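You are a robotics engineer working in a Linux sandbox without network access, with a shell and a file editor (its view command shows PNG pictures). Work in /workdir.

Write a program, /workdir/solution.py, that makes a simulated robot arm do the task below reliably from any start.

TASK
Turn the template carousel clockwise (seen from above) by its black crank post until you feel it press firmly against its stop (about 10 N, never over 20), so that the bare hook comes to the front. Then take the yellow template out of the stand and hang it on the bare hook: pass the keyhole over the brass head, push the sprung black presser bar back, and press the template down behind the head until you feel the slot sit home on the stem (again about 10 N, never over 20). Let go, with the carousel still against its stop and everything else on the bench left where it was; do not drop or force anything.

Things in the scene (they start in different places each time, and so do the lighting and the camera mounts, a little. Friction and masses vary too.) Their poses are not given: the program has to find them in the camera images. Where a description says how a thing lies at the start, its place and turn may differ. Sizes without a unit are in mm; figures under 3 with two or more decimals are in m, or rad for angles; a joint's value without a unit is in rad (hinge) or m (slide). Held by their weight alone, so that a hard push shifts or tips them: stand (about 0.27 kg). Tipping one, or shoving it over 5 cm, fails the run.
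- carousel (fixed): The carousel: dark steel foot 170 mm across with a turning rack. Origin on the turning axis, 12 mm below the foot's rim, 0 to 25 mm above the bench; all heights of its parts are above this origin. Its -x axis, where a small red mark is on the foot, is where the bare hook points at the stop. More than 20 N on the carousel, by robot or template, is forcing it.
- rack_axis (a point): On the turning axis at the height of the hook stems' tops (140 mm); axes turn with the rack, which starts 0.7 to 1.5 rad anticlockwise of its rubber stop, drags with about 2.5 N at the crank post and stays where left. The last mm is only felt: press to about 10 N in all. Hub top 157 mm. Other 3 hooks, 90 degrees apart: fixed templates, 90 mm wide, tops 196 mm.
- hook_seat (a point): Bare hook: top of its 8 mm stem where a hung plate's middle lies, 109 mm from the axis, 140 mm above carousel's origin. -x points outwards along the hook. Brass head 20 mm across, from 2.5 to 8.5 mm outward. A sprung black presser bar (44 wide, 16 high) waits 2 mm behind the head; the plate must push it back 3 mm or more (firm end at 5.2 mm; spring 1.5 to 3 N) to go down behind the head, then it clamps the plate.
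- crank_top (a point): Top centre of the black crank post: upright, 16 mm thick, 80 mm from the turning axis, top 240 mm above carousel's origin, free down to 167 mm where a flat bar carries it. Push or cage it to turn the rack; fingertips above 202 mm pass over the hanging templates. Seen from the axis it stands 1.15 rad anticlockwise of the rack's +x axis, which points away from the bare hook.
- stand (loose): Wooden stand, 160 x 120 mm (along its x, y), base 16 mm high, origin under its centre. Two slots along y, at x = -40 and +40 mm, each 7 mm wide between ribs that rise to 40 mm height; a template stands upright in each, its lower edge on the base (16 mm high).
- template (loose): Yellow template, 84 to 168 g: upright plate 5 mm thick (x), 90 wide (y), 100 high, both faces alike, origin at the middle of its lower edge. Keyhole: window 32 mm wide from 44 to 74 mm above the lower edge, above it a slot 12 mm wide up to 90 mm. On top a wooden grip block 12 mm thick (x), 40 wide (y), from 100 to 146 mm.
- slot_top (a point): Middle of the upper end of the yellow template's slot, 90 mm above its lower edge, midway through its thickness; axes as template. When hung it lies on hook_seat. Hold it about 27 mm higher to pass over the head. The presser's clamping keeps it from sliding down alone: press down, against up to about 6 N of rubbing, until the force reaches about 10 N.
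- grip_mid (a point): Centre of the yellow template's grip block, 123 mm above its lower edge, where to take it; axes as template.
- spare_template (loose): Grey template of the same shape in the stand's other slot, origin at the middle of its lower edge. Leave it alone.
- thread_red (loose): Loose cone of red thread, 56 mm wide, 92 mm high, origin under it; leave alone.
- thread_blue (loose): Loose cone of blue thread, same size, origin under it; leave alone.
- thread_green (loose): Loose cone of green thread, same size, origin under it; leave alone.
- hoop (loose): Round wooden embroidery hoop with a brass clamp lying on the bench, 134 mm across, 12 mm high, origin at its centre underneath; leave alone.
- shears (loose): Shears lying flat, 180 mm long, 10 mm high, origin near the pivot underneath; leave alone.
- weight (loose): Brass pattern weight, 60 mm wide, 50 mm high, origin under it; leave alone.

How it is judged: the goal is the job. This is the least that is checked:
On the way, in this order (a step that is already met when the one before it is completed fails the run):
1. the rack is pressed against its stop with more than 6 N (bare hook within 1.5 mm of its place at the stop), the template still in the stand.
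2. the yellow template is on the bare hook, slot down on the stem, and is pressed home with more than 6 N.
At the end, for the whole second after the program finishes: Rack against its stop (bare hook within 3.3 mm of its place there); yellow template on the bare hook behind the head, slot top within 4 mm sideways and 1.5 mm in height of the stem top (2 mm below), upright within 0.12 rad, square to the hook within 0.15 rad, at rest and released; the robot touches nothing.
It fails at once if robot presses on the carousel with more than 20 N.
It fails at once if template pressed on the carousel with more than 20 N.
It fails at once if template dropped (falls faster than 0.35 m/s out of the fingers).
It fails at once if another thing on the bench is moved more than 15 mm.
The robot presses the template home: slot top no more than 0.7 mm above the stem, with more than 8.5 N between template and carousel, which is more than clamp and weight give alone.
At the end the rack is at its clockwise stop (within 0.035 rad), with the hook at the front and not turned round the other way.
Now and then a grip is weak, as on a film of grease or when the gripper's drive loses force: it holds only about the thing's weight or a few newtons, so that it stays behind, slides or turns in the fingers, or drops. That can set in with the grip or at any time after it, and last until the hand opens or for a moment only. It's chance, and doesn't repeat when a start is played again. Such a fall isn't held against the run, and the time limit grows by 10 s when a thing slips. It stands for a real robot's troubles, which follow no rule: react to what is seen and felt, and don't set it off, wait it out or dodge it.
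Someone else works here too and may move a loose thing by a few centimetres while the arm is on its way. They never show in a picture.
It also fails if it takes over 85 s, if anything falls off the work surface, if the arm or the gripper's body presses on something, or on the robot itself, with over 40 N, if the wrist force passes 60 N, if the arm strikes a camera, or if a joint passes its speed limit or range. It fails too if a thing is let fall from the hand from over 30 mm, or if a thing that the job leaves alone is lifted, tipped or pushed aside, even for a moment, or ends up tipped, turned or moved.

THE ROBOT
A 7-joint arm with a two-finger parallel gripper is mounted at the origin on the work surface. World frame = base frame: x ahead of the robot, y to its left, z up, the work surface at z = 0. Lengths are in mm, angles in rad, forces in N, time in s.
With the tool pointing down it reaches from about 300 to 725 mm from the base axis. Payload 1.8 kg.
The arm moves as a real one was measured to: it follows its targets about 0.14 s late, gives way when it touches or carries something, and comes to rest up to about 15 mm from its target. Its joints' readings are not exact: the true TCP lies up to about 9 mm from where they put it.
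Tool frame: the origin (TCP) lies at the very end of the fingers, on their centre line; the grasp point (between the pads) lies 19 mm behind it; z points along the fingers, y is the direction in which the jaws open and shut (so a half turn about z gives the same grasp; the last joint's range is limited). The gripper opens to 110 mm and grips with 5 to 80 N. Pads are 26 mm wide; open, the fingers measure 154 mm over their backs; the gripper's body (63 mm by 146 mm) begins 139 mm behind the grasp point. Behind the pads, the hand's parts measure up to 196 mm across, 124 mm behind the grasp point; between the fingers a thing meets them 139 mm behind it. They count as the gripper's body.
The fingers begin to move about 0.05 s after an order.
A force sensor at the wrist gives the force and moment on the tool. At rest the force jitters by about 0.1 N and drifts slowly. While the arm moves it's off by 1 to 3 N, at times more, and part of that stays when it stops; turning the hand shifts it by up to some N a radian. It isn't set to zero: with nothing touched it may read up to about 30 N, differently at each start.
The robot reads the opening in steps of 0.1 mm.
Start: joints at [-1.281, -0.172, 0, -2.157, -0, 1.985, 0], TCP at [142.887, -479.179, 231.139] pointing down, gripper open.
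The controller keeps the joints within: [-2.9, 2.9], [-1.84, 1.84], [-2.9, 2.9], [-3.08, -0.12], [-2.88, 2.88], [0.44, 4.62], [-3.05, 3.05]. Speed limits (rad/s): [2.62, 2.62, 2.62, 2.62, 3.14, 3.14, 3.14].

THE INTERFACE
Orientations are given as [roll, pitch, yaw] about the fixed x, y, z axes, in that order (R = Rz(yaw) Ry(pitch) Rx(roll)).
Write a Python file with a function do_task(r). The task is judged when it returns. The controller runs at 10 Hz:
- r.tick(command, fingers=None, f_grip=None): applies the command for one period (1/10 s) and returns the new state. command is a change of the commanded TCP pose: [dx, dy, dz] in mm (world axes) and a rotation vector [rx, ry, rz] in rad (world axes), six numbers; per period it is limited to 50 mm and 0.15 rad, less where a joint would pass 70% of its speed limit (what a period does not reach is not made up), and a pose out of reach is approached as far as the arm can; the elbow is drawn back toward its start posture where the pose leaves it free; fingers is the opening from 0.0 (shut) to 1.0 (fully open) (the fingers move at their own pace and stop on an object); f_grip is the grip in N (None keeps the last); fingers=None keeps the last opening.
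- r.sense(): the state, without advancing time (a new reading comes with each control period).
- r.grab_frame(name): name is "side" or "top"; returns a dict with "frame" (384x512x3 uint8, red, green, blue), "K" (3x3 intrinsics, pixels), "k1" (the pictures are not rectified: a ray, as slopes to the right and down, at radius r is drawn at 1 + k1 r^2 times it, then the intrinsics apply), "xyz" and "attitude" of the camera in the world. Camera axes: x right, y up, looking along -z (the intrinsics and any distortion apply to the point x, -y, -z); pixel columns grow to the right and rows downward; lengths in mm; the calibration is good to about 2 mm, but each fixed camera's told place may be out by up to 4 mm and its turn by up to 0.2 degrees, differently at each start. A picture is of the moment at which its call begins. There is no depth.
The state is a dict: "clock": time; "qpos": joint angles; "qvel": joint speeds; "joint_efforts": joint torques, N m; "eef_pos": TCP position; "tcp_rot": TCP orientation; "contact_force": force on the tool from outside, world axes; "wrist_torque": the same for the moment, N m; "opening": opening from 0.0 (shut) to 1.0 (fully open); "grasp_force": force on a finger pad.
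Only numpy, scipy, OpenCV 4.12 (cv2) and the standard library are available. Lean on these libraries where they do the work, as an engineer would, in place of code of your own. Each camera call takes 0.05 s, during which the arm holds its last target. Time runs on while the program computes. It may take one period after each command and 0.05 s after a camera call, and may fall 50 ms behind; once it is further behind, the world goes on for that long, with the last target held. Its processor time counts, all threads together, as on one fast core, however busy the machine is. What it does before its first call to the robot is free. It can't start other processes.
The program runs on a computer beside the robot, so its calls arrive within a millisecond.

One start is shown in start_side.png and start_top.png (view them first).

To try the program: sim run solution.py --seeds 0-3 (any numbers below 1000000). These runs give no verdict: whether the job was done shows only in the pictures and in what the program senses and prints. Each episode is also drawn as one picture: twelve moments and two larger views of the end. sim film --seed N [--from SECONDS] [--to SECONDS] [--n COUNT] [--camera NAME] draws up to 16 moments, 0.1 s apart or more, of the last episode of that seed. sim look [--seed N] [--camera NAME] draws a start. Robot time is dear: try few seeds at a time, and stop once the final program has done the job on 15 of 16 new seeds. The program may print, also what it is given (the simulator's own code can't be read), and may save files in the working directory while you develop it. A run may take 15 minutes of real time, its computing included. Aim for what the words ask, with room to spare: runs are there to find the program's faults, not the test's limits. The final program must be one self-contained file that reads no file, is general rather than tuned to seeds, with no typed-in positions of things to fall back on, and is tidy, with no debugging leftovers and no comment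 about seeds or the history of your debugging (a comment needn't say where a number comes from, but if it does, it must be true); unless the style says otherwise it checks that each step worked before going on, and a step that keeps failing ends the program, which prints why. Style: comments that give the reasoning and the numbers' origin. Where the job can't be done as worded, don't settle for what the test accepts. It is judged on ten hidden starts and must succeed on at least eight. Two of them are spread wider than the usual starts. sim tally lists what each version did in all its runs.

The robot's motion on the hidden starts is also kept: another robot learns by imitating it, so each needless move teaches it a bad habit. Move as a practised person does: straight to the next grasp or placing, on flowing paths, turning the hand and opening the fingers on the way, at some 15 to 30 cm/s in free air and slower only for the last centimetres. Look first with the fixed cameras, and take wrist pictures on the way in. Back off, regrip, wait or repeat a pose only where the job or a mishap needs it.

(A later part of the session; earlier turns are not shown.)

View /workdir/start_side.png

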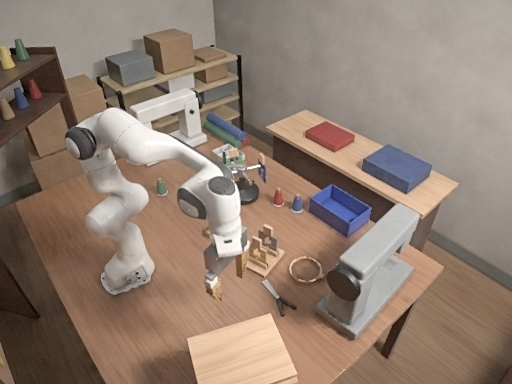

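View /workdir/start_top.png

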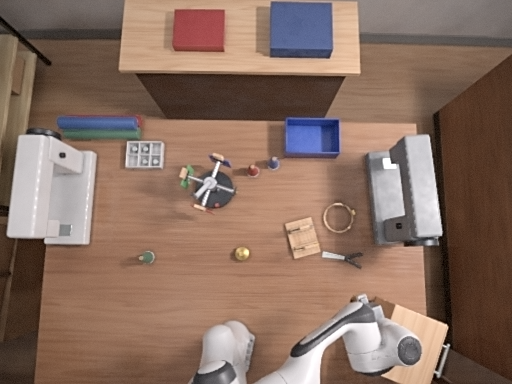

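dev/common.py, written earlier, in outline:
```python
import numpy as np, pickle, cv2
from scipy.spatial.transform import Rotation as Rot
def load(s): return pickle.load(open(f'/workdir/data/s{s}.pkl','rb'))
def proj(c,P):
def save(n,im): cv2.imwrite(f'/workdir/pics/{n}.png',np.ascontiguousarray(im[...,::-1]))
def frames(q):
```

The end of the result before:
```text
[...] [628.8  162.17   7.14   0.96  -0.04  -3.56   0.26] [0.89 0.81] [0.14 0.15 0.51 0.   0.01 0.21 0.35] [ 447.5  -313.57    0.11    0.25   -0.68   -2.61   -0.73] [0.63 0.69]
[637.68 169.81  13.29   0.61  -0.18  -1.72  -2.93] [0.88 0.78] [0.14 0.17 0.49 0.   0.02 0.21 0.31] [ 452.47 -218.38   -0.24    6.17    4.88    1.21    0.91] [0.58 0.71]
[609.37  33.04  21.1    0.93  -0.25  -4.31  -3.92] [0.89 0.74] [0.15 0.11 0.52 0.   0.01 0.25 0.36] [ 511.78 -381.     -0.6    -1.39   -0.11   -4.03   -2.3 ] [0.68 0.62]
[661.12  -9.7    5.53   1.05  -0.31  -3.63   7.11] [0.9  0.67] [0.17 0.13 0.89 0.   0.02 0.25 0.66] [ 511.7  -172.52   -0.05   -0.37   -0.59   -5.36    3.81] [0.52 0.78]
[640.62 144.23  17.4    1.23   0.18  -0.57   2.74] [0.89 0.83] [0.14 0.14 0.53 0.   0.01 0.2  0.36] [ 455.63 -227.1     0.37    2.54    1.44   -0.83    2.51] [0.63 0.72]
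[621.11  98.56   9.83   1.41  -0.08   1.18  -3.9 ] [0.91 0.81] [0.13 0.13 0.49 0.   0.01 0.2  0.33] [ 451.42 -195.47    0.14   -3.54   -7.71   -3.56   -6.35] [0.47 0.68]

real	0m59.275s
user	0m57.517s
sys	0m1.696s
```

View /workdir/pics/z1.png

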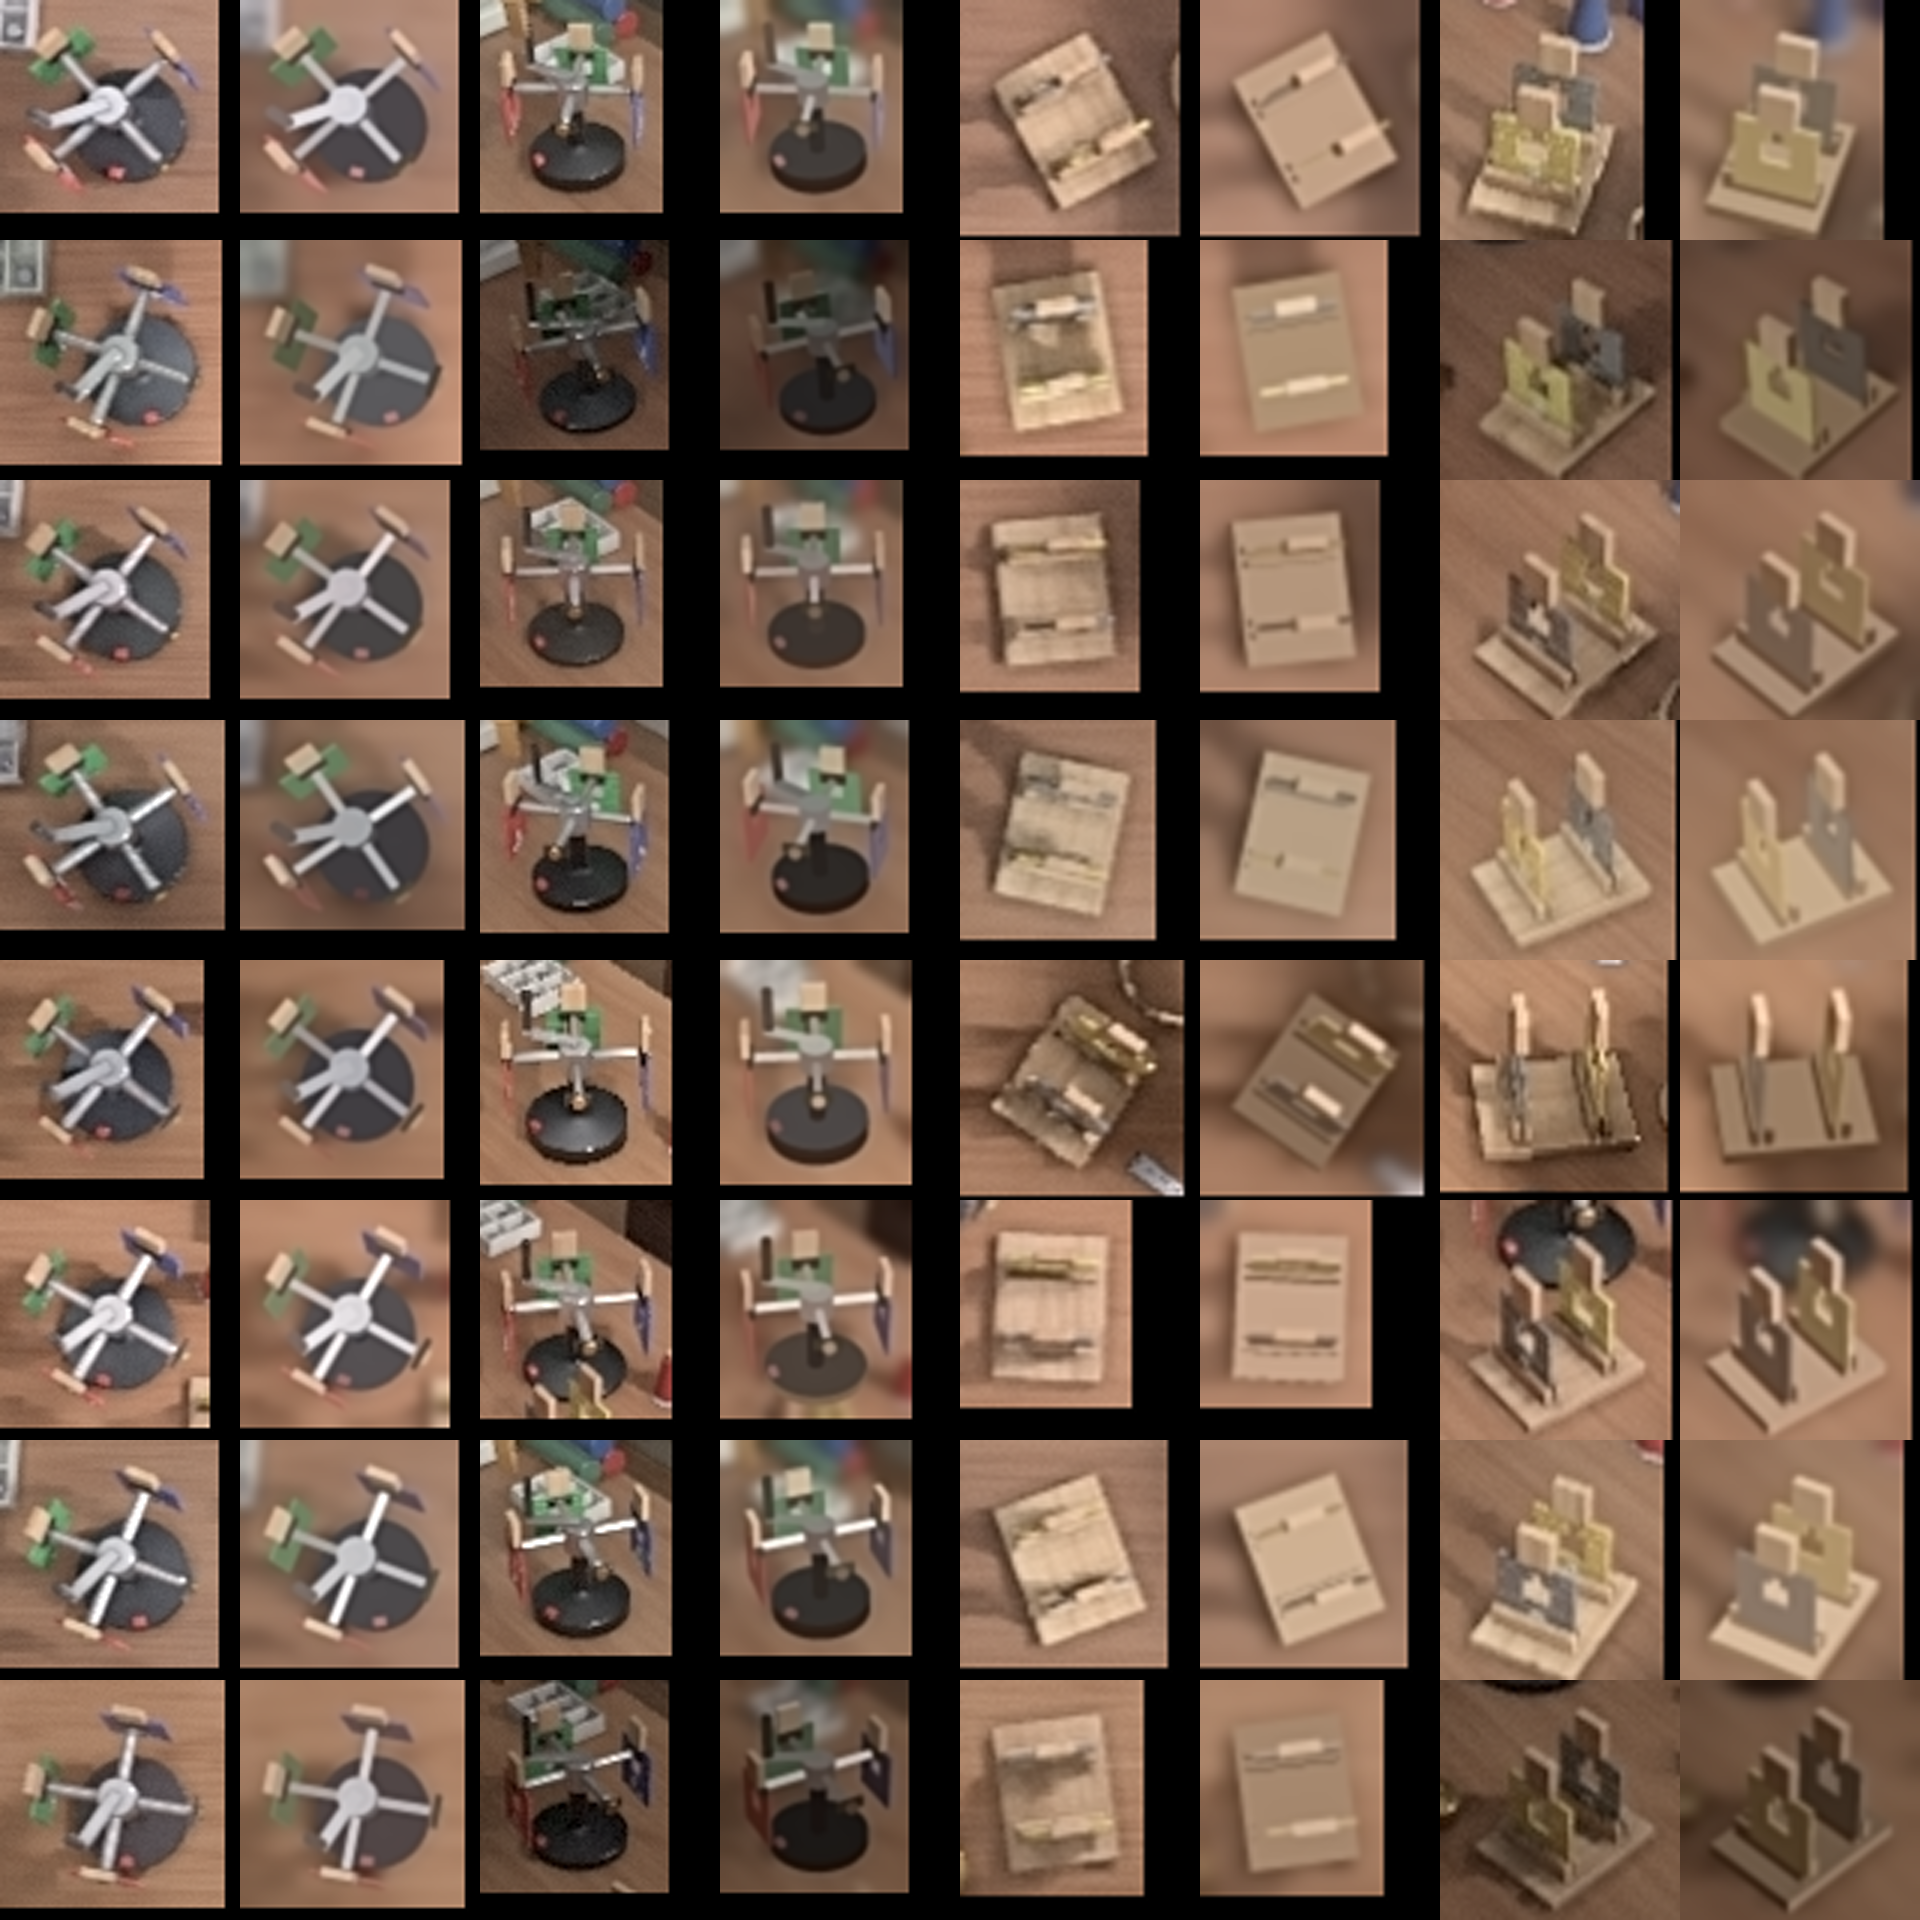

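```bash
cd /workdir; cat > dev/p1_vision.py <<'E'
"""Turn the template carousel to its stop and hang the yellow template on the bare hook.

Units are mm, rad, N and s. Three ideas carry the program:
  * Things are only some 40 pixels across, so they are located by drawing their shapes into the
    camera's picture and adjusting the pose until drawing and picture agree.
  * Cameras and arm disagree by up to a centimetre, more than the keyhole forgives. Pressing the
    crank against the stop tells where the post really is for the arm, which removes most of that.
  * The arm is a soft spring with sticky joints, so its targets are offset to cancel lag and
    friction, and every contact is finished under force control.
"""
import time

import cv2
import numpy as np
from scipy.spatial.transform import Rotation

cv2.setNumThreads(1)  # all threads are charged to the robot's clock, so more of them gain nothing

# Sizes from the task description.
HOOK_R, HOOK_Z = 109.0, 140.0
POST_R, POST_TOP, POST_ANGLE, POST_THICK = 80.0, 240.0, 1.15, 16.0
BASE_TOP, SLOT_X = 16.0, 40.0
SLOT_TOP, TEMPLATE_TOP, BLOCK_THICK = 90.0, 146.0, 12.0
FULL_OPENING = 110.0
UP = np.array([0.0, 0.0, 1.0])


class Failed(Exception):
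    """A step could not be done; the text says why."""


def unit(angle):
    return np.array([np.cos(angle), np.sin(angle), 0.0])


def wrap(angle, period=2 * np.pi):
    return (angle + period / 2) % period - period / 2


def rot_z(angle):
    return np.array([unit(angle), unit(angle + np.pi / 2), UP]).T


# ---------------------------------------------------------------------------------------------
# Shapes. A solid is (corners, faces); a face is (paint, its corners, outward normal or None).
# Faces of one paint share a colour, which is learnt from each picture. Sizes that the task does
# not state (spokes, hub, ribs, mark) were fitted to pictures from both cameras.

BOX_FACES = [(0, 1, 3, 2), (4, 5, 7, 6), (0, 1, 5, 4), (2, 3, 7, 6), (0, 2, 6, 4), (1, 3, 7, 5)]
BOX_NORMALS = np.kron(np.eye(3), [[-1], [1]])
OUTLINE = slice(None)


def box(paint, xs, ys, zs, shaded=False, turn=0.0):
    corners = np.array([(x, y, z) for x in xs for y in ys for z in zs], float) @ rot_z(turn).T
    if not shaded:
        return corners, [(paint, OUTLINE, None)]
    return corners, [(f"{paint} {i}", list(face), BOX_NORMALS[i]) for i, face in enumerate(BOX_FACES)]


def rod(paint, start, end, radius, cap=None, sides=12):
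    start, end = np.array(start, float), np.array(end, float)
    a, b = np.linalg.svd((end - start)[None])[2][1:]
    around = np.linspace(0, 2 * np.pi, sides, endpoint=False)[:, None]
    ring = radius * (np.cos(around) * a + np.sin(around) * b)
    faces = [(paint, OUTLINE, None)] + ([(cap, slice(sides, None), None)] if cap else [])
    return np.vstack([start + ring, end + ring]), faces


def template(paint, block):
    """The plate, as six patches around the keyhole, and its grip block."""
    patches = [((-45, 45), (0, 44)), ((-6, 6), (SLOT_TOP, 100))]
    for s in (-1, 1):
        patches += [((16 * s, 45 * s), (44, 74)), ((6 * s, 45 * s), (74, 100))]
    corners = np.vstack([box(paint, (-2.5, 2.5), ys, zs)[0] for ys, zs in patches])
    firsts = range(0, len(corners), 8)
    faces = [(paint + " edge", slice(i, i + 8), None) for i in firsts]
    faces += [(paint, slice(i + 4 * k, i + 4 * k + 4), BOX_NORMALS[k]) for i in firsts for k in (0, 1)]
    return [(corners, faces), box(block, (-6, 6), (-20, 20), (100, TEMPLATE_TOP), shaded=True)]


def rack():
    post = POST_R * unit(POST_ANGLE)
    solids = [rod("hub side", 117 * UP, 157 * UP, 26, "hub", 16),
              rod("brass", (-111.5, 0, 136), (-117.5, 0, 136), 10),
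              box("bar", (-4, 84), (-8.5, 8.5), (161, 167), turn=POST_ANGLE),
              rod("post", post + 167 * UP, post + POST_TOP * UP, POST_THICK / 2)]
    for k in range(4):
        angle = k * np.pi / 2
        face = 109.5 if k == 2 else 106.5  # the bare hook's presser is not pushed back by a plate
        solids += [rod(f"spoke{k}", 26 * unit(angle) + 136 * UP, 97 * unit(angle) + 136 * UP, 6.5, sides=8),
                   box("presser", (face - 6, face), (-22, 22), (130, 146), turn=angle)]
    return solids


FOOT = [rod("rim", 0 * UP, UP, 84, "floor", 32)]
COLUMN = [box("mark", (-80, -68), (-8.5, 8.5), (12, 21)), rod("column", 12 * UP, 117 * UP, 13)]
RACK = rack()
HUNG = [template(f"plate{k}", f"block{k}") for k in range(3)]
BASE = [box("wood", (-80, 80), (-60, 60), (0, BASE_TOP), shaded=True)]
BASE[0][1][5] = ("floor", *BASE[0][1][5][1:])
RIB = [box("rib", (-3.5, 3.5), (-52, 52), (BASE_TOP, 40), shaded=True)]
YELLOW, GREY = template("yellow", "block"), template("grey", "block")


# A model turns a pose into parts (solids, rotation, place, layer); higher layers are drawn later.

def carousel_model(pose, eye):
    """pose: x, y, z of the origin, the rack's angle, the foot's angle (= the rack's at its stop)."""
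    origin, angle = pose[:3], pose[3]
    parts = [(FOOT, np.diag([1, 1, origin[2] + 12]), origin * [1, 1, 0], 0),  # stretched down to the bench
             (COLUMN, rot_z(pose[4]), origin, 1), (RACK, rot_z(angle), origin, 2)]
    for k, solids in enumerate(HUNG):
        hook = angle + (k - 1) * np.pi / 2
        parts.append((solids, rot_z(hook), origin + HOOK_R * unit(hook) + (HOOK_Z - SLOT_TOP) * UP, 2))
    return parts


def stand_model(pose, eye):
    """pose: x, y, angle, and how far along its slot the yellow (+x) and the grey template stand."""
    origin, turn = np.array([pose[0], pose[1], 0.0]), rot_z(pose[2])
    upright = [(YELLOW, [SLOT_X, pose[3], BASE_TOP]), (GREY, [-SLOT_X, pose[4], BASE_TOP])]
    upright += [(RIB, [slot + side, 0, 0]) for slot in (-SLOT_X, SLOT_X) for side in (-7, 7)]
    eye_x = (eye - origin) @ turn[:, 0]
    return [(BASE, turn, origin, -np.inf)] + [(solids, turn, origin + turn @ at, -abs(eye_x - at[0]))
                                              for solids, at in upright]


def template_model(pose, eye):
    """pose: x, y, z of the slot top, the heading of the plate's normal, and its roll about that."""
    turn = Rotation.from_euler("xz", [pose[4], pose[3]]).as_matrix()
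    return [(YELLOW, turn, pose[:3] - SLOT_TOP * turn[:, 2], 0)]


# ---------------------------------------------------------------------------------------------
# Pictures

class View:
    """One picture with its camera model, and which of its pixels the arm leaves clear."""

    def __init__(self, shot, blockers=(), slides=False):
        self.rgb = shot["frame"].astype(np.float32)
        self.eye = np.asarray(shot["xyz"], float)
        self.axes = Rotation.from_euler("xyz", shot["attitude"]).as_matrix() * [1, -1, -1]
        self.focal, self.centre, self.k1 = np.diag(shot["K"])[:2], shot["K"][:2, 2], shot["k1"]
        # The top camera defines the frame of everything seen. The side camera's disagreement
        # with it is a slide across the line of sight: the last two numbers of every pose.
        self.slide = self.axes[:, :2] * slides
        clear = np.ones(self.rgb.shape[:2], np.uint8)
        for corners in blockers:
            cv2.fillConvexPoly(clear, cv2.convexHull(self.project(corners).round().astype(np.int32)), 0)
        self.clear = clear.astype(np.float32)
        self.backdrop = None

    def project(self, points):
        q = (points - self.eye) @ self.axes
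        slope = q[..., :2] / q[..., 2:]
        return slope * (1 + self.k1 * (slope ** 2).sum(-1, keepdims=True)) * self.focal + self.centre

    def sample(self, image, points):
        uv = self.project(points).astype(np.float32)
        return cv2.remap(image, uv[..., 0], uv[..., 1], cv2.INTER_LINEAR, borderMode=cv2.BORDER_REPLICATE)


FINE = 5  # shapes are drawn at five times the camera's resolution, then averaged down
CHANNELS = np.array([[.3, .59, .11], [1.2, -1.0, -.2], [-.5, -.9, 1.4]], np.float32)  # grey, two hues


def smooth(image, sigma):
    return cv2.GaussianBlur(image, (0, 0), sigma)


def spread_out(image, known, default):
    """Continue the known pixels of an image smoothly into the unknown ones."""
    return (smooth(image * known[..., None], 2.0) + 1e-3 * default) / (smooth(known, 2.0)[..., None] + 1e-3)


def through_lens(image):
    """The cameras sharpen brightness and smear colour (widths fitted to their pictures)."""
    grey = image @ CHANNELS[0]
    soft = smooth(grey, 0.7)
    return smooth(image - grey[..., None], 1.4) + (soft + 0.8 * (soft - smooth(soft, 1.3)))[..., None]


def detail(image, blur):
    """Keep edges and drop the slow changes that light and shadow make."""
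    image = cv2.transform(image, CHANNELS)
    return smooth(image, blur) - smooth(image, blur + 2.0)


class Sketch:
    """Draws a model into the part of a picture around it."""

    def __init__(self, view, model, pose):
        self.view, self.model, self.paints = view, model, {None: 0, "floor": 1}
        uv = view.project(np.vstack([v @ turn.T + at + view.slide @ pose[-2:]
                                     for solids, turn, at, _ in model(pose, view.eye) for v, _ in solids]))
        size = np.array(view.rgb.shape[1::-1])
        self.corner = np.clip(uv.min(0).astype(int) - 7, 0, size - 8)
        far = np.clip(uv.max(0).astype(int) + 7, self.corner + 8, size)
        self.crop = np.s_[self.corner[1]:far[1], self.corner[0]:far[0]]
        self.seen, self.clear = view.rgb[self.crop], view.clear[self.crop]
        h, w = self.clear.shape
        self.pixel = np.arange(h * FINE)[:, None] // FINE * w + np.arange(w * FINE) // FINE

    def labels(self, pose):
        """The number of the paint at each fine pixel, far solids first."""
        queue = []
        for solids, turn, at, layer in self.model(pose, self.view.eye):
            at = at + self.view.slide @ pose[-2:]
            eye = (self.view.eye - at) @ turn
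            uv = self.view.project(np.vstack([v for v, _ in solids]) @ turn.T + at)
            uv = (((uv - self.corner + 0.5) * FINE - 0.5) * 16).round().astype(np.int32)
            for corners, faces in solids:
                ray = eye - corners.mean(0)
                queue.append((layer, -ray @ ray, uv[:len(corners)], faces, ray))
                uv = uv[len(corners):]
        canvas = np.zeros(self.pixel.shape, np.uint8)
        for _, _, uv, faces, ray in sorted(queue, key=lambda item: item[:2]):
            for paint, which, normal in faces:
                if normal is None or normal @ ray > 0:
                    label = self.paints.setdefault(paint, len(self.paints))
                    cv2.fillConvexPoly(canvas, cv2.convexHull(uv[which]), label, cv2.LINE_8, 4)
        return canvas

    def learn(self, labels):
        """Take colours from the picture: one per paint, but varying ones for the background
        and for the "floor" (the foot's or base's top), on which the shadows fall."""
        (h, w), n = self.clear.shape, len(self.paints)
        cover = np.bincount((self.pixel * n + labels).ravel(), minlength=h * w * n)
        cover = cover.reshape(h, w, n).astype(np.float32) / FINE ** 2
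        pure = (smooth(cover[..., :2], 0.5) > 0.95) * self.clear[..., None]
        self.fields = [spread_out(self.seen, pure[..., k], (self.seen * cover[..., k:k + 1]).sum((0, 1))
                                  / (cover[..., k].sum() + 1e-3)) for k in (0, 1)]
        rest = self.seen - cover[..., :1] * self.fields[0] - cover[..., 1:2] * self.fields[1]
        a = (cover[..., 2:] * self.clear[..., None]).reshape(-1, n - 2)
        area = a.sum(0)
        mean = a.T @ self.seen.reshape(-1, 3) / (area[:, None] + 1e-3)
        colours = np.linalg.solve(a.T @ a + 0.5 * np.eye(n - 2), a.T @ rest.reshape(-1, 3) + 0.5 * mean)
        self.palette = np.zeros((256, 4), np.uint8)
        self.palette[0, 3] = 255
        self.palette[2:n, :3] = np.clip(colours, 0, 255)
        self.tally = {paint: (area[i - 2], mean[i - 2]) for paint, i in self.paints.items() if i > 1}
        self.near = cv2.dilate((cover[..., 0] < 0.9).astype(np.float32), np.ones((3, 3))) * self.clear

    def draw(self, labels):
        size = self.clear.shape[::-1]
        fine = self.palette.view(np.uint32)[:, 0].take(labels).view(np.uint8).reshape(*labels.shape, 4)
        small = cv2.resize(fine, size, interpolation=cv2.INTER_AREA).astype(np.float32)
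        floor = cv2.resize(cv2.compare(labels, 1, cv2.CMP_EQ), size, interpolation=cv2.INTER_AREA)
        return through_lens(small[..., :3] + (small[..., 3:] * self.fields[0] + floor[..., None] * self.fields[1]) / 255)

    def yellowness(self, paint):
        """Blue deficit of a plate: near 0 for grey, some 0.3 for wood, over 0.5 for yellow."""
        area, (_, green, blue) = (sum(x) for x in zip(*(
            (a, a * c) for name, (a, c) in self.tally.items() if name.startswith(paint))))
        return np.log((green + 1) / (blue + 1))


def fit(views, model, pose, spread, blurs=(1.5, 1.0, 0.6), pace=lambda: None):
    """Adjust a pose until the model's drawings match the views (robust Gauss-Newton).

    spread: how far each number may be trusted to stay from its first value; 0 fixes it.
    Returns the pose and the sketches, each with the share of detail that it explains (match).
    """
    pose, spread = np.array(pose, float), np.asarray(spread, float)
    first, free = pose.copy(), np.flatnonzero(spread)
    # Slopes come from nudges of about a third of a pixel; spreads under 1 belong to angles.
    nudge = np.where(spread[free] < 1, 0.02, 1.5)
    prior = (nudge / spread[free]) ** 2
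    sketches = [Sketch(view, model, pose) for view in views]
    for blur in blurs:
        for s in sketches:
            labels = s.labels(pose)
            s.learn(labels)
            s.drawn = s.draw(labels)
            slopes = []
            for step in np.eye(len(pose))[free] * nudge[:, None]:
                change = s.draw(s.labels(pose + step)) - s.draw(s.labels(pose - step))
                slopes.append(detail(change / 2 * s.clear[..., None], blur))
                pace()
            s.slope = np.stack(slopes, -1)
        for again in (False, True):
            normal, pull = np.diag(prior), prior * (first - pose)[free] / nudge
            for s in sketches:
                if again:
                    s.drawn = s.draw(s.labels(pose))
                miss = detail((s.seen - s.drawn) * s.clear[..., None], blur)
                size = (miss ** 2).sum(-1)
                noise = np.average(size, weights=s.near + 1e-6) + 1.0
                # Neighbouring pixels share their errors, so each counts as a tenth of a measurement.
                weight = 0.1 * s.near / (noise / 3 + size / 6)
                weighted = (s.slope * weight[..., None, None]).reshape(-1, len(free))
                normal = normal + weighted.T @ s.slope.reshape(-1, len(free))
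                pull = pull + weighted.T @ miss.ravel()
                s.match = 1 - (size * s.near).sum() / (((detail(s.seen, blur) ** 2).sum(-1) * s.near).sum() + 1e-6)
            pose[free] += np.clip(np.linalg.solve(normal, pull), -4, 4) * nudge
    return pose, sketches


# First guesses come from a plan of the bench, resampled from the top picture.
CELL = 4.0
PLAN = np.stack(np.meshgrid(np.arange(160, 880, CELL), np.arange(-640, 560, CELL), 0.0, indexing="ij"), -1)[:, :, 0]
IN_REACH = np.abs(np.hypot(PLAN[..., 0], PLAN[..., 1]) - 550) < 260


def plan_tint(view, height):
    """The plan's redness and yellowness relative to the bench's, and its relative brightness."""
    plan = np.log(view.sample(view.rgb, PLAN + height * UP) + 4.0)
    plan -= np.median(plan[IN_REACH][::7], 0)
    return plan[..., 0] - plan[..., 1], plan[..., 1] - plan[..., 2], np.exp(plan[..., 0])


def best_place(evidence, inside, around):
    """Where the evidence best fills one mask while leaving the other empty: (score, x, y)."""
    score = cv2.filter2D(evidence.astype(np.float32), -1, inside / inside.sum() - around / around.sum())
    at = np.unravel_index(np.where(IN_REACH, score, -1).argmax(), score.shape)
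    return score[at], *PLAN[at][:2]


def spot_carousel(view):
    """A dark grey disc, then its red mark, then the pale spokes and crank bar above it."""
    red, yellow, bright = plan_tint(view, 24)
    steel = np.clip(-red / 0.25, 0, 1) * (np.abs(yellow + 0.25) < 0.3) * np.clip(2.5 - 2.5 * bright, 0, 1)
    r = np.hypot(*np.mgrid[-28:29, -28:29]) * CELL
    _, x, y = best_place(steel, r < 82, (r > 90) & (r < 112))
    origin = np.array([x, y, 12.0])  # the middle of the stated range of heights
    angles = np.arange(0, 2 * np.pi, 0.03)
    rays = np.array([unit(a) for a in angles])[:, None]

    def around(image, centre, radii):
        return view.sample(image, centre + rays * np.array(radii)[:, None]).mean(1)

    mark = around(view.rgb, origin + 18 * UP, (68, 72, 76))
    stop = wrap(angles[(mark[:, 0] - 1.5 * mark[:, 1]).argmax()] + np.pi)
    pale, racks, found = smooth(view.rgb.min(-1), 0.7), stop + np.arange(0.35, 1.85, 0.02), []
    for shift in [(dx, dy, 0) for dx in (-6, 0, 6) for dy in (-6, 0, 6)]:
        spokes = around(pale, origin + shift + 138 * UP, range(35, 96, 6))
        bar = around(pale, origin + shift + 167 * UP, range(30, 70, 6))
        total = np.interp(racks + POST_ANGLE, angles, bar, period=2 * np.pi)
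        total += sum(np.interp(racks + k * np.pi / 2, angles, spokes, period=2 * np.pi) for k in range(4))
        found.append((total.max(), *(origin + shift), racks[total.argmax()], stop))
    return np.array([*max(found)[1:], 0, 0])


def spot_stand(view, pace):
    """A 160 x 120 rectangle of wood that is less red than the bench."""
    red, yellow, _ = plan_tint(view, BASE_TOP)
    wood = np.exp(-((red + 0.17) / 0.1) ** 2 - ((yellow - 0.05) / 0.2) ** 2) * view.sample(view.clear, PLAN)
    x, y = np.mgrid[-30:31, -30:31] * CELL
    found = []
    for angle in np.arange(-np.pi / 2, np.pi / 2, np.pi / 24):
        c, s, _ = unit(angle)
        out = np.maximum(np.abs(x * c + y * s) - 80, np.abs(y * c - x * s) - 60)
        found.append((*best_place(wood, out < 0, (out > 2) & (out < 18)), angle))
        pace()
    return np.array([*max(found)[1:], 0, 0, 0, 0])


E
cat > dev/p2_arm.py <<'E'
# ---------------------------------------------------------------------------------------------
# The arm

DT = 0.1
# Franka Panda geometry (a, d, twist in quarter turns), which reproduces the reported TCP.
LINKS = [(0, 333, 0), (0, 0, -1), (0, 316, 1), (82.5, 0, 1), (-82.5, 384, -1), (0, 0, 1), (88, 0, 1)]
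FLANGE, TOOL = 107.0, 348.3
# Springs, dampers, dry friction and gravity error (SI units) of a model that replays logged
# free moves to about 1 mm: an impedance in each joint plus one at the flange.
JOINT_K, JOINT_D = np.diag([40, 30, 50, 25, 35, 25, 10.0]), np.diag([4, 6, 5, 5, 3, 2, 1.0])
FLANGE_K, FLANGE_D = np.diag([400, 400, 400, 15, 15, 15.0]), np.diag([37, 37, 37, 2, 2, 2.0])
FRICTION = np.array([1.2, 1.43, 0.44, 0.99, 0.85, 0.35, 0.4])
SAG = np.array([0, 1.43, 0, -0.68, 0, 0, 0])
TO_MM = np.array([1000, 1000, 1000, 1, 1, 1.0])
TRIM_LIMIT = np.array([0.012, 0.012, 0.012, 0.04, 0.04, 0.04])
CUBE = box("", (-1, 1), (-1, 1), (-1, 1))[0]


def link_frames(joints):
    frame, frames = np.eye(4), []
    for (a, d, twist), angle in zip(LINKS, joints):
        ca, sa, c, s = 1 - abs(twist), twist, np.cos(angle), np.sin(angle)
        frame = frame @ [[c, -s, 0, a], [s * ca, c * ca, -sa, -sa * d], [s * sa, c * sa, ca, ca * d], [0, 0, 0, 1]]
        frames.append(frame)
    return np.array(frames)


def jacobian(frames, reach):
    axes, point = frames[:, :3, 2], frames[-1, :3, 3] + reach * frames[-1, :3, 2]
    return np.hstack([np.cross(axes, point - frames[:, :3, 3]) / 1000, axes]).T


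def ease(u):
    """Minimum-jerk progress; its top speed is 1.875 times the mean."""
    u = min(max(u, 0.0), 1.0)
    return u ** 3 * (10 - 15 * u + 6 * u * u)


def run_up(t, span=0.4):
    """Distance covered at unit speed, gathered evenly over the first moments."""
    return max(t, 0.0) ** 2 / (2 * span) if t < span else t - span / 2


def pointing_down(yaw):
    return Rotation.from_euler("xyz", [np.pi, 0, yaw])


class Arm:
    """Follows a plan of (x, y, z, yaw) with the fingers pointing down.

    The plan is a sum of smooth strokes that may overlap, so corners are rounded and a new
    sighting bends the path without stopping it.
    """

    def __init__(self, robot):
        self.robot, self.t = robot, 0.0
        self.read(robot.sense())
        self.sent_pos, self.sent_rot = self.pos, self.rot
        self.rest, self.strokes, self.ends = np.append(self.pos, self.state["tcp_rot"][2]), [], 0.0
        self.trim, self.rub = np.zeros(6), np.zeros(7)
        self.push = np.zeros(3)  # force to exert on purpose
        self.soft = []  # directions in which an error is a contact, not to be corrected
        self.opening, self.grip = FULL_OPENING, 20.0
        self.finger_order, self.finger_speed = FULL_OPENING, 60.0
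        self.wrenches = [self.wrench]
        self.tare()

    def read(self, state):
        self.state, self.read_at, self.busy_since = state, self.t, time.process_time()
        self.pos, self.rot = np.array(state["eef_pos"]), Rotation.from_euler("xyz", state["tcp_rot"])
        self.wrench = np.r_[state["contact_force"], state["wrist_torque"]]
        self.gap = state["opening"] * FULL_OPENING

    def tare(self, count=4):
        self.zero = np.median(self.wrenches[-count:], 0)

    @property
    def force(self):
        return (self.wrench - self.zero)[:3]

    @property
    def moment(self):
        return (self.wrench - self.zero)[3:]

    def plan(self, t=None):
        t = self.t if t is None else t
        return self.rest + sum(shape(t - start) for start, shape in self.strokes)

    @property
    def goal(self):
        return self.plan(max(self.ends, self.t))

    def add(self, shape, span=0.0, delay=0.0):
        self.strokes.append((self.t + delay, shape))
        self.ends = max(self.ends, self.t + delay + span)

    def shift(self, step, span, delay=0.0, turn=0.0):
        step = np.append(step, turn)
        self.add(lambda t: ease(t / span) * step, span, delay)

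    def head_for(self, point, yaw, span, delay=0.0):
        self.shift(point - self.goal[:3], span, delay, yaw - self.goal[3])

    def creep(self, velocity, delay=0.0):
        self.add(lambda t: run_up(t) * np.append(velocity, 0), 0.0, delay)

    def halt(self):
        """End the plan where it is, or in the soft directions where the hand is."""
        self.rest, self.strokes, self.ends = self.plan(), [], self.t
        for axis in self.soft:
            self.rest[:3] += axis * (axis @ (self.pos - self.rest[:3]))

    def set_fingers(self, opening, speed=60.0):
        self.opening, self.finger_speed = opening, speed

    def tick(self):
        frames = link_frames(self.state["qpos"])
        tool, flange = jacobian(frames, TOOL), jacobian(frames, FLANGE)
        inverse = np.linalg.pinv(tool)
        due, now, soon, later = (self.plan(t) for t in (self.read_at, self.t, self.t + DT, self.t + 2 * DT))
        speed, ahead = (np.array([*d[:3], 0, 0, d[3]]) / TO_MM for d in ((later - soon) / DT, (later - now) / 2))
        error = np.r_[due[:3] - self.pos, (pointing_down(due[3]) * self.rot.inv()).as_rotvec()] / TO_MM
        for axis in self.soft:
            error[:3] -= axis * (axis @ error[:3])
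        # Each joint gets 90 % of its friction in the way it ought to move (more would make it
        # hunt). The controller's own drift of the elbow counts as wanted motion.
        elbow = (np.eye(7) - inverse @ tool) @ self.state["qvel"]
        self.rub = np.clip(self.rub + (inverse @ (ahead + 0.4 * error) + elbow * DT) / 0.001, -1, 1)
        torque = (0.9 * FRICTION * self.rub - SAG + tool[:3].T @ self.push
                  + (JOINT_D + flange.T @ FLANGE_D @ flange) @ (inverse @ speed + elbow))
        # What the model misses is trimmed away, though not at speed, where errors are passing.
        gain = 0.15 / (1 + (np.linalg.norm(speed[:3]) / 0.15) ** 2)
        self.trim = np.clip(self.trim + gain * error, -TRIM_LIMIT, TRIM_LIMIT)
        stretch = tool @ np.linalg.solve(JOINT_K + flange.T @ FLANGE_K @ flange, torque)
        lead = (stretch + self.trim + 0.4 * error + 0.024 * speed) * TO_MM
        move = soon[:3] + lead[:3] - self.sent_pos
        turn = (Rotation.from_rotvec(lead[3:]) * pointing_down(soon[3]) * self.sent_rot.inv()).as_rotvec()
        # Staying inside the controller's limits keeps our copy of its target true.
        move, turn = move / max(1, np.linalg.norm(move) / 48), turn / max(1, np.linalg.norm(turn) / 0.145)
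        self.sent_pos, self.sent_rot = self.sent_pos + move, Rotation.from_rotvec(turn) * self.sent_rot
        self.finger_order += np.clip(self.opening - self.finger_order, -self.finger_speed * DT, self.finger_speed * DT)
        state = self.robot.tick([*move, *turn], self.finger_order / FULL_OPENING, self.grip)
        self.t += DT
        self.read(state)
        self.wrenches.append(self.wrench)

    def pace(self):
        """Called during long computations, to keep the arm moving meanwhile."""
        if time.process_time() - self.busy_since > 0.065:
            self.tick()

    def run(self, but=0.0, until=lambda: False):
        """Follow the plan to `but` seconds before its end; True if `until` cut it short."""
        while self.t < self.ends - but - 1e-6:
            self.tick()
            if until():
                return True
        return False

    def lean(self, direction, newtons):
        """One step of force control along a soft direction; returns the force felt against it."""
        felt = -self.force @ direction
        self.push = self.push + direction * np.clip(0.35 * (newtons - felt), -2.0, 1.5)
        return felt

    def look(self, camera):
        """A picture, with the pixels marked that the arm may cover."""
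        shot = self.robot.grab_frame(camera)
        self.t += 0.05
        self.busy_since = time.process_time() - 0.03
        frames, hand = link_frames(self.state["qpos"]), self.rot.as_matrix()
        joints = frames[:, :3, 3]
        blockers = [np.vstack([a + 70 * CUBE, b + 70 * CUBE]) for a, b in zip(joints[:-1], joints[1:])]
        wide = self.gap / 2
        for part in (box("", (-60, 90), (-60, 60), (-400, -225)), box("", (-38, 38), (-100, 100), (-245, -135)),
                     *(box("", (-17, 17), (s * (wide - 2), s * (wide + 24)), (-135, 3)) for s in (-1, 1))):
            blockers.append(self.pos + part[0] @ hand.T)
        return View(shot, blockers, slides=camera == "side")


E
cat > dev/p3_task.py <<'E'
# ---------------------------------------------------------------------------------------------
# The job

CRUISE = 300.0
CRANK_TIP = 212.0
GRIP_TIP = 110.0
ENTRY = 27.0


def travel_time(distance):
    return max(1.0, 1.875 * distance / 400 + 0.2)


class Job:
    def __init__(self, robot):
        self.arm = Arm(robot)
        self.offset = np.zeros(3)

    def post(self, angle=None):
        angle = self.carousel[3] if angle is None else angle
        return self.carousel[:3] + POST_R * unit(angle + POST_ANGLE)

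    def reach_crank(self):
        arm = self.arm
        top = arm.look("top")
        self.carousel = spot_carousel(top)
        above = self.post() * [1, 1, 0] + (POST_TOP + 25 + 25) * UP
        span = travel_time(np.linalg.norm(above - arm.pos))
        arm.shift((above - arm.pos) * UP, 0.6 * span)
        arm.head_for(above, self.carousel[3] + POST_ANGLE - np.pi, span)
        arm.set_fingers(50)
        self.carousel, (sk,) = fit([top], carousel_model, self.carousel, [20, 20, 0, .2, .2, 0, 0], pace=arm.pace)
        self.stand = spot_stand(top, arm.pace)
        self.stand, (sk2,) = fit([top], stand_model, self.stand, [20, 20, .2, 0, 0, 0, 0], pace=arm.pace)
        print('top', arm.t, self.carousel, sk.match, self.stand, sk2.match)
        arm.head_for(self.post() * [1, 1, 0] + above * UP, self.carousel[3] + POST_ANGLE - np.pi, 1.0)
        arm.run(but=0.9)
        side = arm.look("side")
        self.carousel, _ = fit([side], carousel_model, self.carousel, [0, 0, 0, 0, 0, 15, 15], (2.5, 1.5), arm.pace)
        arm.shift(-20 * UP, 1.0)
        self.carousel, sk = fit([top, side], carousel_model, self.carousel, [9, 9, 12, 0, 0, 9, 9], (1.0,), arm.pace)
        print('side', arm.t, self.carousel, [s.match for s in sk])
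        self.first_top, self.first_side = top, side
        arm.head_for(self.post() + CRANK_TIP * UP, arm.goal[3], 0.9)
        arm.tare(6)
        if arm.run(but=0.1, until=lambda: arm.force[2] > 7):
            raise Failed("hit the post")

    def turn_crank(self):
        arm = self.arm
        arm.tare(3)
        start, stop = self.carousel[3:5]
        sweep = start - stop - 0.14
        span, rate = 0.9 + 0.9 * sweep, 22 / POST_R
        quick = sweep - rate * run_up(span)
        arm.set_fingers(POST_THICK + 5)

        def arc(t):
            turned = quick * ease(t / span) + rate * run_up(t)
            return np.append(self.post(start - turned) - self.post(start), -turned)

        arm.add(arc, span)
        began, drag = arm.t, []
        while True:
            along = unit(arm.plan()[3] + np.pi / 2)
            arm.soft, arm.push = [along], along * 2.5 * ease((arm.t - began) / 0.6)
            arm.tick()
            felt = -arm.force @ along
            if len(drag) > 6 and felt > np.median(drag[-9:]) + 3 and arm.t > arm.ends - 0.6 or felt > 12:
                break
            drag.append(felt)
            if arm.t > arm.ends + 3:
                raise Failed("no stop")
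        arm.zero[:3] -= along * (np.median(drag[-9:]) - 2.5)
        mark = len(arm.wrenches) - 6
        arm.halt()
        arm.push = along * felt
        self.press(along, 11.0)
        pad = arm.pos - along * (arm.gap - POST_THICK) / 2
        tool = arm.rot.as_matrix()[:, 2]
        along = unit(arm.state["tcp_rot"][2] + np.pi / 2)
        self.at_stop = [arm.look("top"), arm.look("side")]
        arm.push = arm.push * 0.3
        arm.set_fingers(50)
        arm.tick()
        arm.push, arm.soft = arm.push * 0, []
        arm.shift(60 * UP, 0.9)
        for _ in range(3):
            arm.tick()
        w = np.array(arm.wrenches[mark:])
        radial = np.cross(UP, along)
        lever = np.linalg.lstsq(np.c_[w[:, :3] @ along, np.ones(len(w))], w[:, 3:] @ tool, rcond=None)[0][0] * 1000
        self.felt_post = pad + radial * lever
        print('drag', np.median(drag[-9:]), 'lever', lever, 'post', self.felt_post, arm.t)

    def press(self, direction, newtons, also=lambda: None):
        arm, held = self.arm, 0
        for _ in range(30):
            felt = arm.lean(direction, newtons + 0.3)
            held = held + 1 if abs(felt - newtons) < 0.9 else 0
            if held >= 3:
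                return
            also()
            arm.tick()
        raise Failed("no steady force")

    def grip_pose(self):
        x, y, angle, along = self.stand[:4]
        point = np.array([x, y, BASE_TOP + GRIP_TIP]) + rot_z(angle) @ [SLOT_X, along, 0] + self.offset
        return point, wrap(angle, np.pi) - np.pi / 2

    def fetch(self):
        arm = self.arm
        top, side = self.at_stop
        point, yaw = self.grip_pose()
        span = travel_time(np.linalg.norm((point - arm.goal[:3])[:2]))
        arm.head_for(point * [1, 1, 0] + arm.goal[:3] * UP, yaw, span, 0.2)
        arm.shift((point[2] + 65 - arm.goal[2]) * UP, 0.6 * span, 0.2 + 0.45 * span)
        self.stand = spot_stand(top, arm.pace)
        self.stand[-2:] = self.carousel[-2:]
        self.stand, sk = fit([top, side], stand_model, self.stand, [20, 20, .2, 0, 0, 4, 4], (1.5, 1.0), arm.pace)
        yel = sum(s.yellowness("yellow") - s.yellowness("grey") for s in sk)
        if yel < 0:
            self.stand[2] += np.pi
        arm.head_for(self.grip_pose()[0] + 65 * UP, self.grip_pose()[1], 1.2)
        self.stand, sk = fit([top, side], stand_model, self.stand, [9, 9, .1, 4, 4, 4, 4], (0.6,), arm.pace)
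        print('stand', arm.t, self.stand, [s.match for s in sk], yel)
        start = self.carousel.copy()
        self.carousel[3] = self.carousel[4]
        self.carousel, sk = fit([top, side], carousel_model, self.carousel, [0, 0, 0, .1, 0, 0, 0], (1.5, 1.0, 0.6), arm.pace)
        self.offset = (self.felt_post - self.post()) * [1, 1, 0]
        print('stop', arm.t, self.carousel, [s.match for s in sk], 'offset', self.offset)
        point, yaw = self.grip_pose()
        arm.head_for(point + 65 * UP, yaw, 0.8)
        arm.run(but=0.5)
        arm.look("side")
        arm.shift(-65 * UP, 1.1)
        arm.tare(6)
        if arm.run(but=0.2, until=lambda: arm.force[2] > 7):
            raise Failed("hit the block")
        arm.look("side")
        arm.tare(2)
        arm.grip = 50.0
        arm.set_fingers(0, 80)
        normal = unit(yaw + np.pi / 2)
        for _ in range(20):
            arm.tick()
            if arm.state["grasp_force"] > 25:
                break
        print('grasp', arm.t, arm.gap, arm.force, arm.moment, arm.pos - point)

    def hang(self):
        arm = self.arm
        angle = self.carousel[3]
        inward, across = unit(angle), unit(angle + np.pi / 2)
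        home = self.carousel[:3] - HOOK_R * inward + (HOOK_Z - SLOT_TOP + GRIP_TIP) * UP + self.offset
        front = home + ENTRY * UP - 40 * inward
        lift = 235 - arm.goal[2]
        arm.shift(lift * UP, 1.3)
        span = travel_time(np.linalg.norm(front - arm.goal[:3]))
        arm.head_for(front * [1, 1, 0] + arm.goal[:3] * UP, angle - np.pi / 2, span, 0.9)
        arm.shift((front[2] - arm.goal[2]) * UP, 0.5 * span, 0.9 + 0.5 * span)
        arm.run(but=0.9)
        arm.look("side"); arm.tick(); arm.look("top")
        arm.run()
        arm.look("side"); arm.look("top")
        self.home = home
        self.insert(home, inward, across)

    def insert(self, home, inward, across):
        arm = self.arm
        arm.shift(12 * inward, 0.8)
        arm.creep(15 * inward)
        arm.run()
        arm.tare(5)
        arm.soft = [inward]
        while -arm.force @ inward < 4.5:
            arm.tick()
            if (arm.plan()[:3] - home) @ inward > 35:
                raise Failed("no presser")
        arm.halt()
        arm.push = 4.5 * inward
        for _ in range(3):
            arm.lean(inward, 4.5); arm.tick()
        depth = (arm.pos - home) @ inward
        print('depth', arm.t, depth, arm.force, arm.moment)
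        if depth < -5:
            raise Failed("head")
        arm.soft = [inward, UP]
        arm.creep(-20 * UP)
        while arm.force[2] < 7.5:
            arm.lean(inward, 4.0 if arm.pos[2] - home[2] > 12 else 1.0)
            arm.tick()
            if arm.plan()[2] < home[2] - 40:
                raise Failed("no stem")
        arm.halt()
        arm.push = arm.push * [1, 1, 0] - 7.5 * UP
        self.press(-UP, 10.5, lambda: arm.lean(inward, 0.5))
        print('home', arm.t, rot_z(self.carousel[3]).T @ (arm.pos - home), arm.force, arm.moment)
        if arm.pos[2] - home[2] > 8:
            raise Failed("shoulder")
        arm.halt()
        arm.push = arm.push * 0
        arm.tick(); arm.tick()
        arm.set_fingers(34)
        arm.finger_order = arm.gap
        arm.soft = []
        arm.shift(60 * UP, 1.0, 0.3)
        arm.run()
        arm.look("side")


def do_task(r):
    job = Job(r)
    try:
        job.reach_crank()
        job.turn_crank()
        job.fetch()
        job.hang()
    except Failed as why:
        print("Stopped:", why)
E
cat > dev/rec.py <<'E'
import sys,pickle,traceback,importlib.util,numpy as np
np.set_printoptions(precision=2,suppress=True,linewidth=200)
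spec=importlib.util.spec_from_file_location('sol','/workdir/solution.py');sol=importlib.util.module_from_spec(spec);spec.loader.exec_module(sol)
class Rec:
    def __init__(s,r): s.r=r;s.log=[];s.fr=[];s.last=r.sense();s.job=None
    def sense(s): return s.r.sense()
    def tick(s,c,f=None,g=None):
        s.last=s.r.tick(c,f,g);a=s.job.arm
        s.log.append(dict(s.last,plan=a.plan(a.t+.1),push=a.push.copy(),zero=a.zero.copy(),t=a.t+.1));return s.last
    def grab_frame(s,n):
        f=s.r.grab_frame(n);s.fr.append(dict(f,name=n,s=s.last));return f
def run(r,Job):
    R=Rec(r)
    class J(Job):
        def __init__(s,r): R.job=s;Job.__init__(s,r)
    sol.Job=J
    try: sol.do_task(R)
    except Exception: print(traceback.format_exc())
    key='%d'%abs([f for f in R.fr if f['name']=='top'][0]['xyz'][0]*1000)
    pickle.dump(dict(log=R.log,fr=R.fr,job={k:v for k,v in vars(R.job).items() if isinstance(v,(np.ndarray,float))}),open(f'/workdir/data/r{key}.pkl','wb'))
    print('KEY',key,'clock %.1f t %.1f'%(R.last['clock'],R.job.arm.t))
def do_task(r): run(r,sol.Job)
E
cat > dev/go.sh <<'E'
#!/bin/bash
cd /workdir; cat dev/p1_vision.py dev/p2_arm.py dev/p3_task.py > solution.py
sim run ${2:-dev/rec.py} --seeds $1 > /tmp/o.txt; grep -v 'printed:\|drawn, pic' /tmp/o.txt; grep drawn /tmp/o.txt | tail -1
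python3 - <<'F'
import re,os
for s,k in re.findall(r'seed (\d+): .*?KEY (\d+)',open('/tmp/o.txt').read(),re.S): os.rename(f'/workdir/data/r{k}.pkl',f'/workdir/data/run{s}.pkl')
F
E
cat > dev/pl.py <<'E'
from common import *
import sys
d=pickle.load(open(f'/workdir/data/run{sys.argv[1]}.pkl','rb'));a,b=(float(x) for x in sys.argv[2:4]) if len(sys.argv)>2 else (0,99)
L=[l for l in d['log'] if a<=l['clock']<=b];g=lambda k:np.array([l[k] for l in L]);t=g('clock');P=g('eef_pos')
plot('p',[('pos-end',t,P-P[-1]),('speed',t,np.linalg.norm(np.gradient(P,t,axis=0),axis=1)),('err',t,P-g('plan')[:,:3]),('F',t,g('contact_force')-g('zero')[:,:3]),('M',t,g('wrist_torque')-g('zero')[:,3:]),('push',t,g('push')),('gap, grasp',t,np.c_[g('opening')*110,g('grasp_force')])],h=200)
E
chmod +x dev/go.sh; dev/go.sh 3
```

```text
seed 3: ran (23.45 s)
  peaks (forces smoothed over 0.04 s; joint_speed as a share of its limit): {'wrist_N': 12.86, 'joint_speed': 0.36}
    top 0.44999999999999996 [641.73 145.42  12.     1.23   0.18   0.     0.  ] 0.88381135 [ 455.53 -227.35    0.38    0.      0.      0.      0.  ] 0.70126057
    side 3.5000000000000018 [640.9  144.65  16.45   1.23   0.18  -0.45   2.11] [np.float32(0.9125295), np.float32(0.8547402)]
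    drag 3.374254613569944 lever 3.35634294258356 post [661.52 226.69 228.97] 8.099999999999987
    stand 8.499999999999986 [ 455.43 -227.42    0.37    2.52    1.02   -0.71    2.58] [np.float32(0.69646305), np.float32(0.8335358)] 0.29037893
    stop 8.599999999999985 [640.9  144.65  16.45   0.19   0.18  -0.45   2.11] [np.float32(0.89619076), np.float32(0.68550014)] offset [2.67 4.09 0.  ]
    grasp 11.999999999999975 9.930859728506789 [ 0.72 -0.44  1.02] [-0.1  -0.21  0.02] [0.77 0.01 1.28]
    depth 18.099999999999994 3.99121838409515 [-4.85 -0.83 -0.85] [-0.23  1.54 -0.  ]
    home 20.60000000000003 [0.79 1.36 1.53] [-0.41  1.81 10.36] [0.77 0.06 0.02]
    KEY 399573 clock 22.1 t 22.2
1 run
seed 3 drawn, picture: /workdir/pics/film_25_3.png
```

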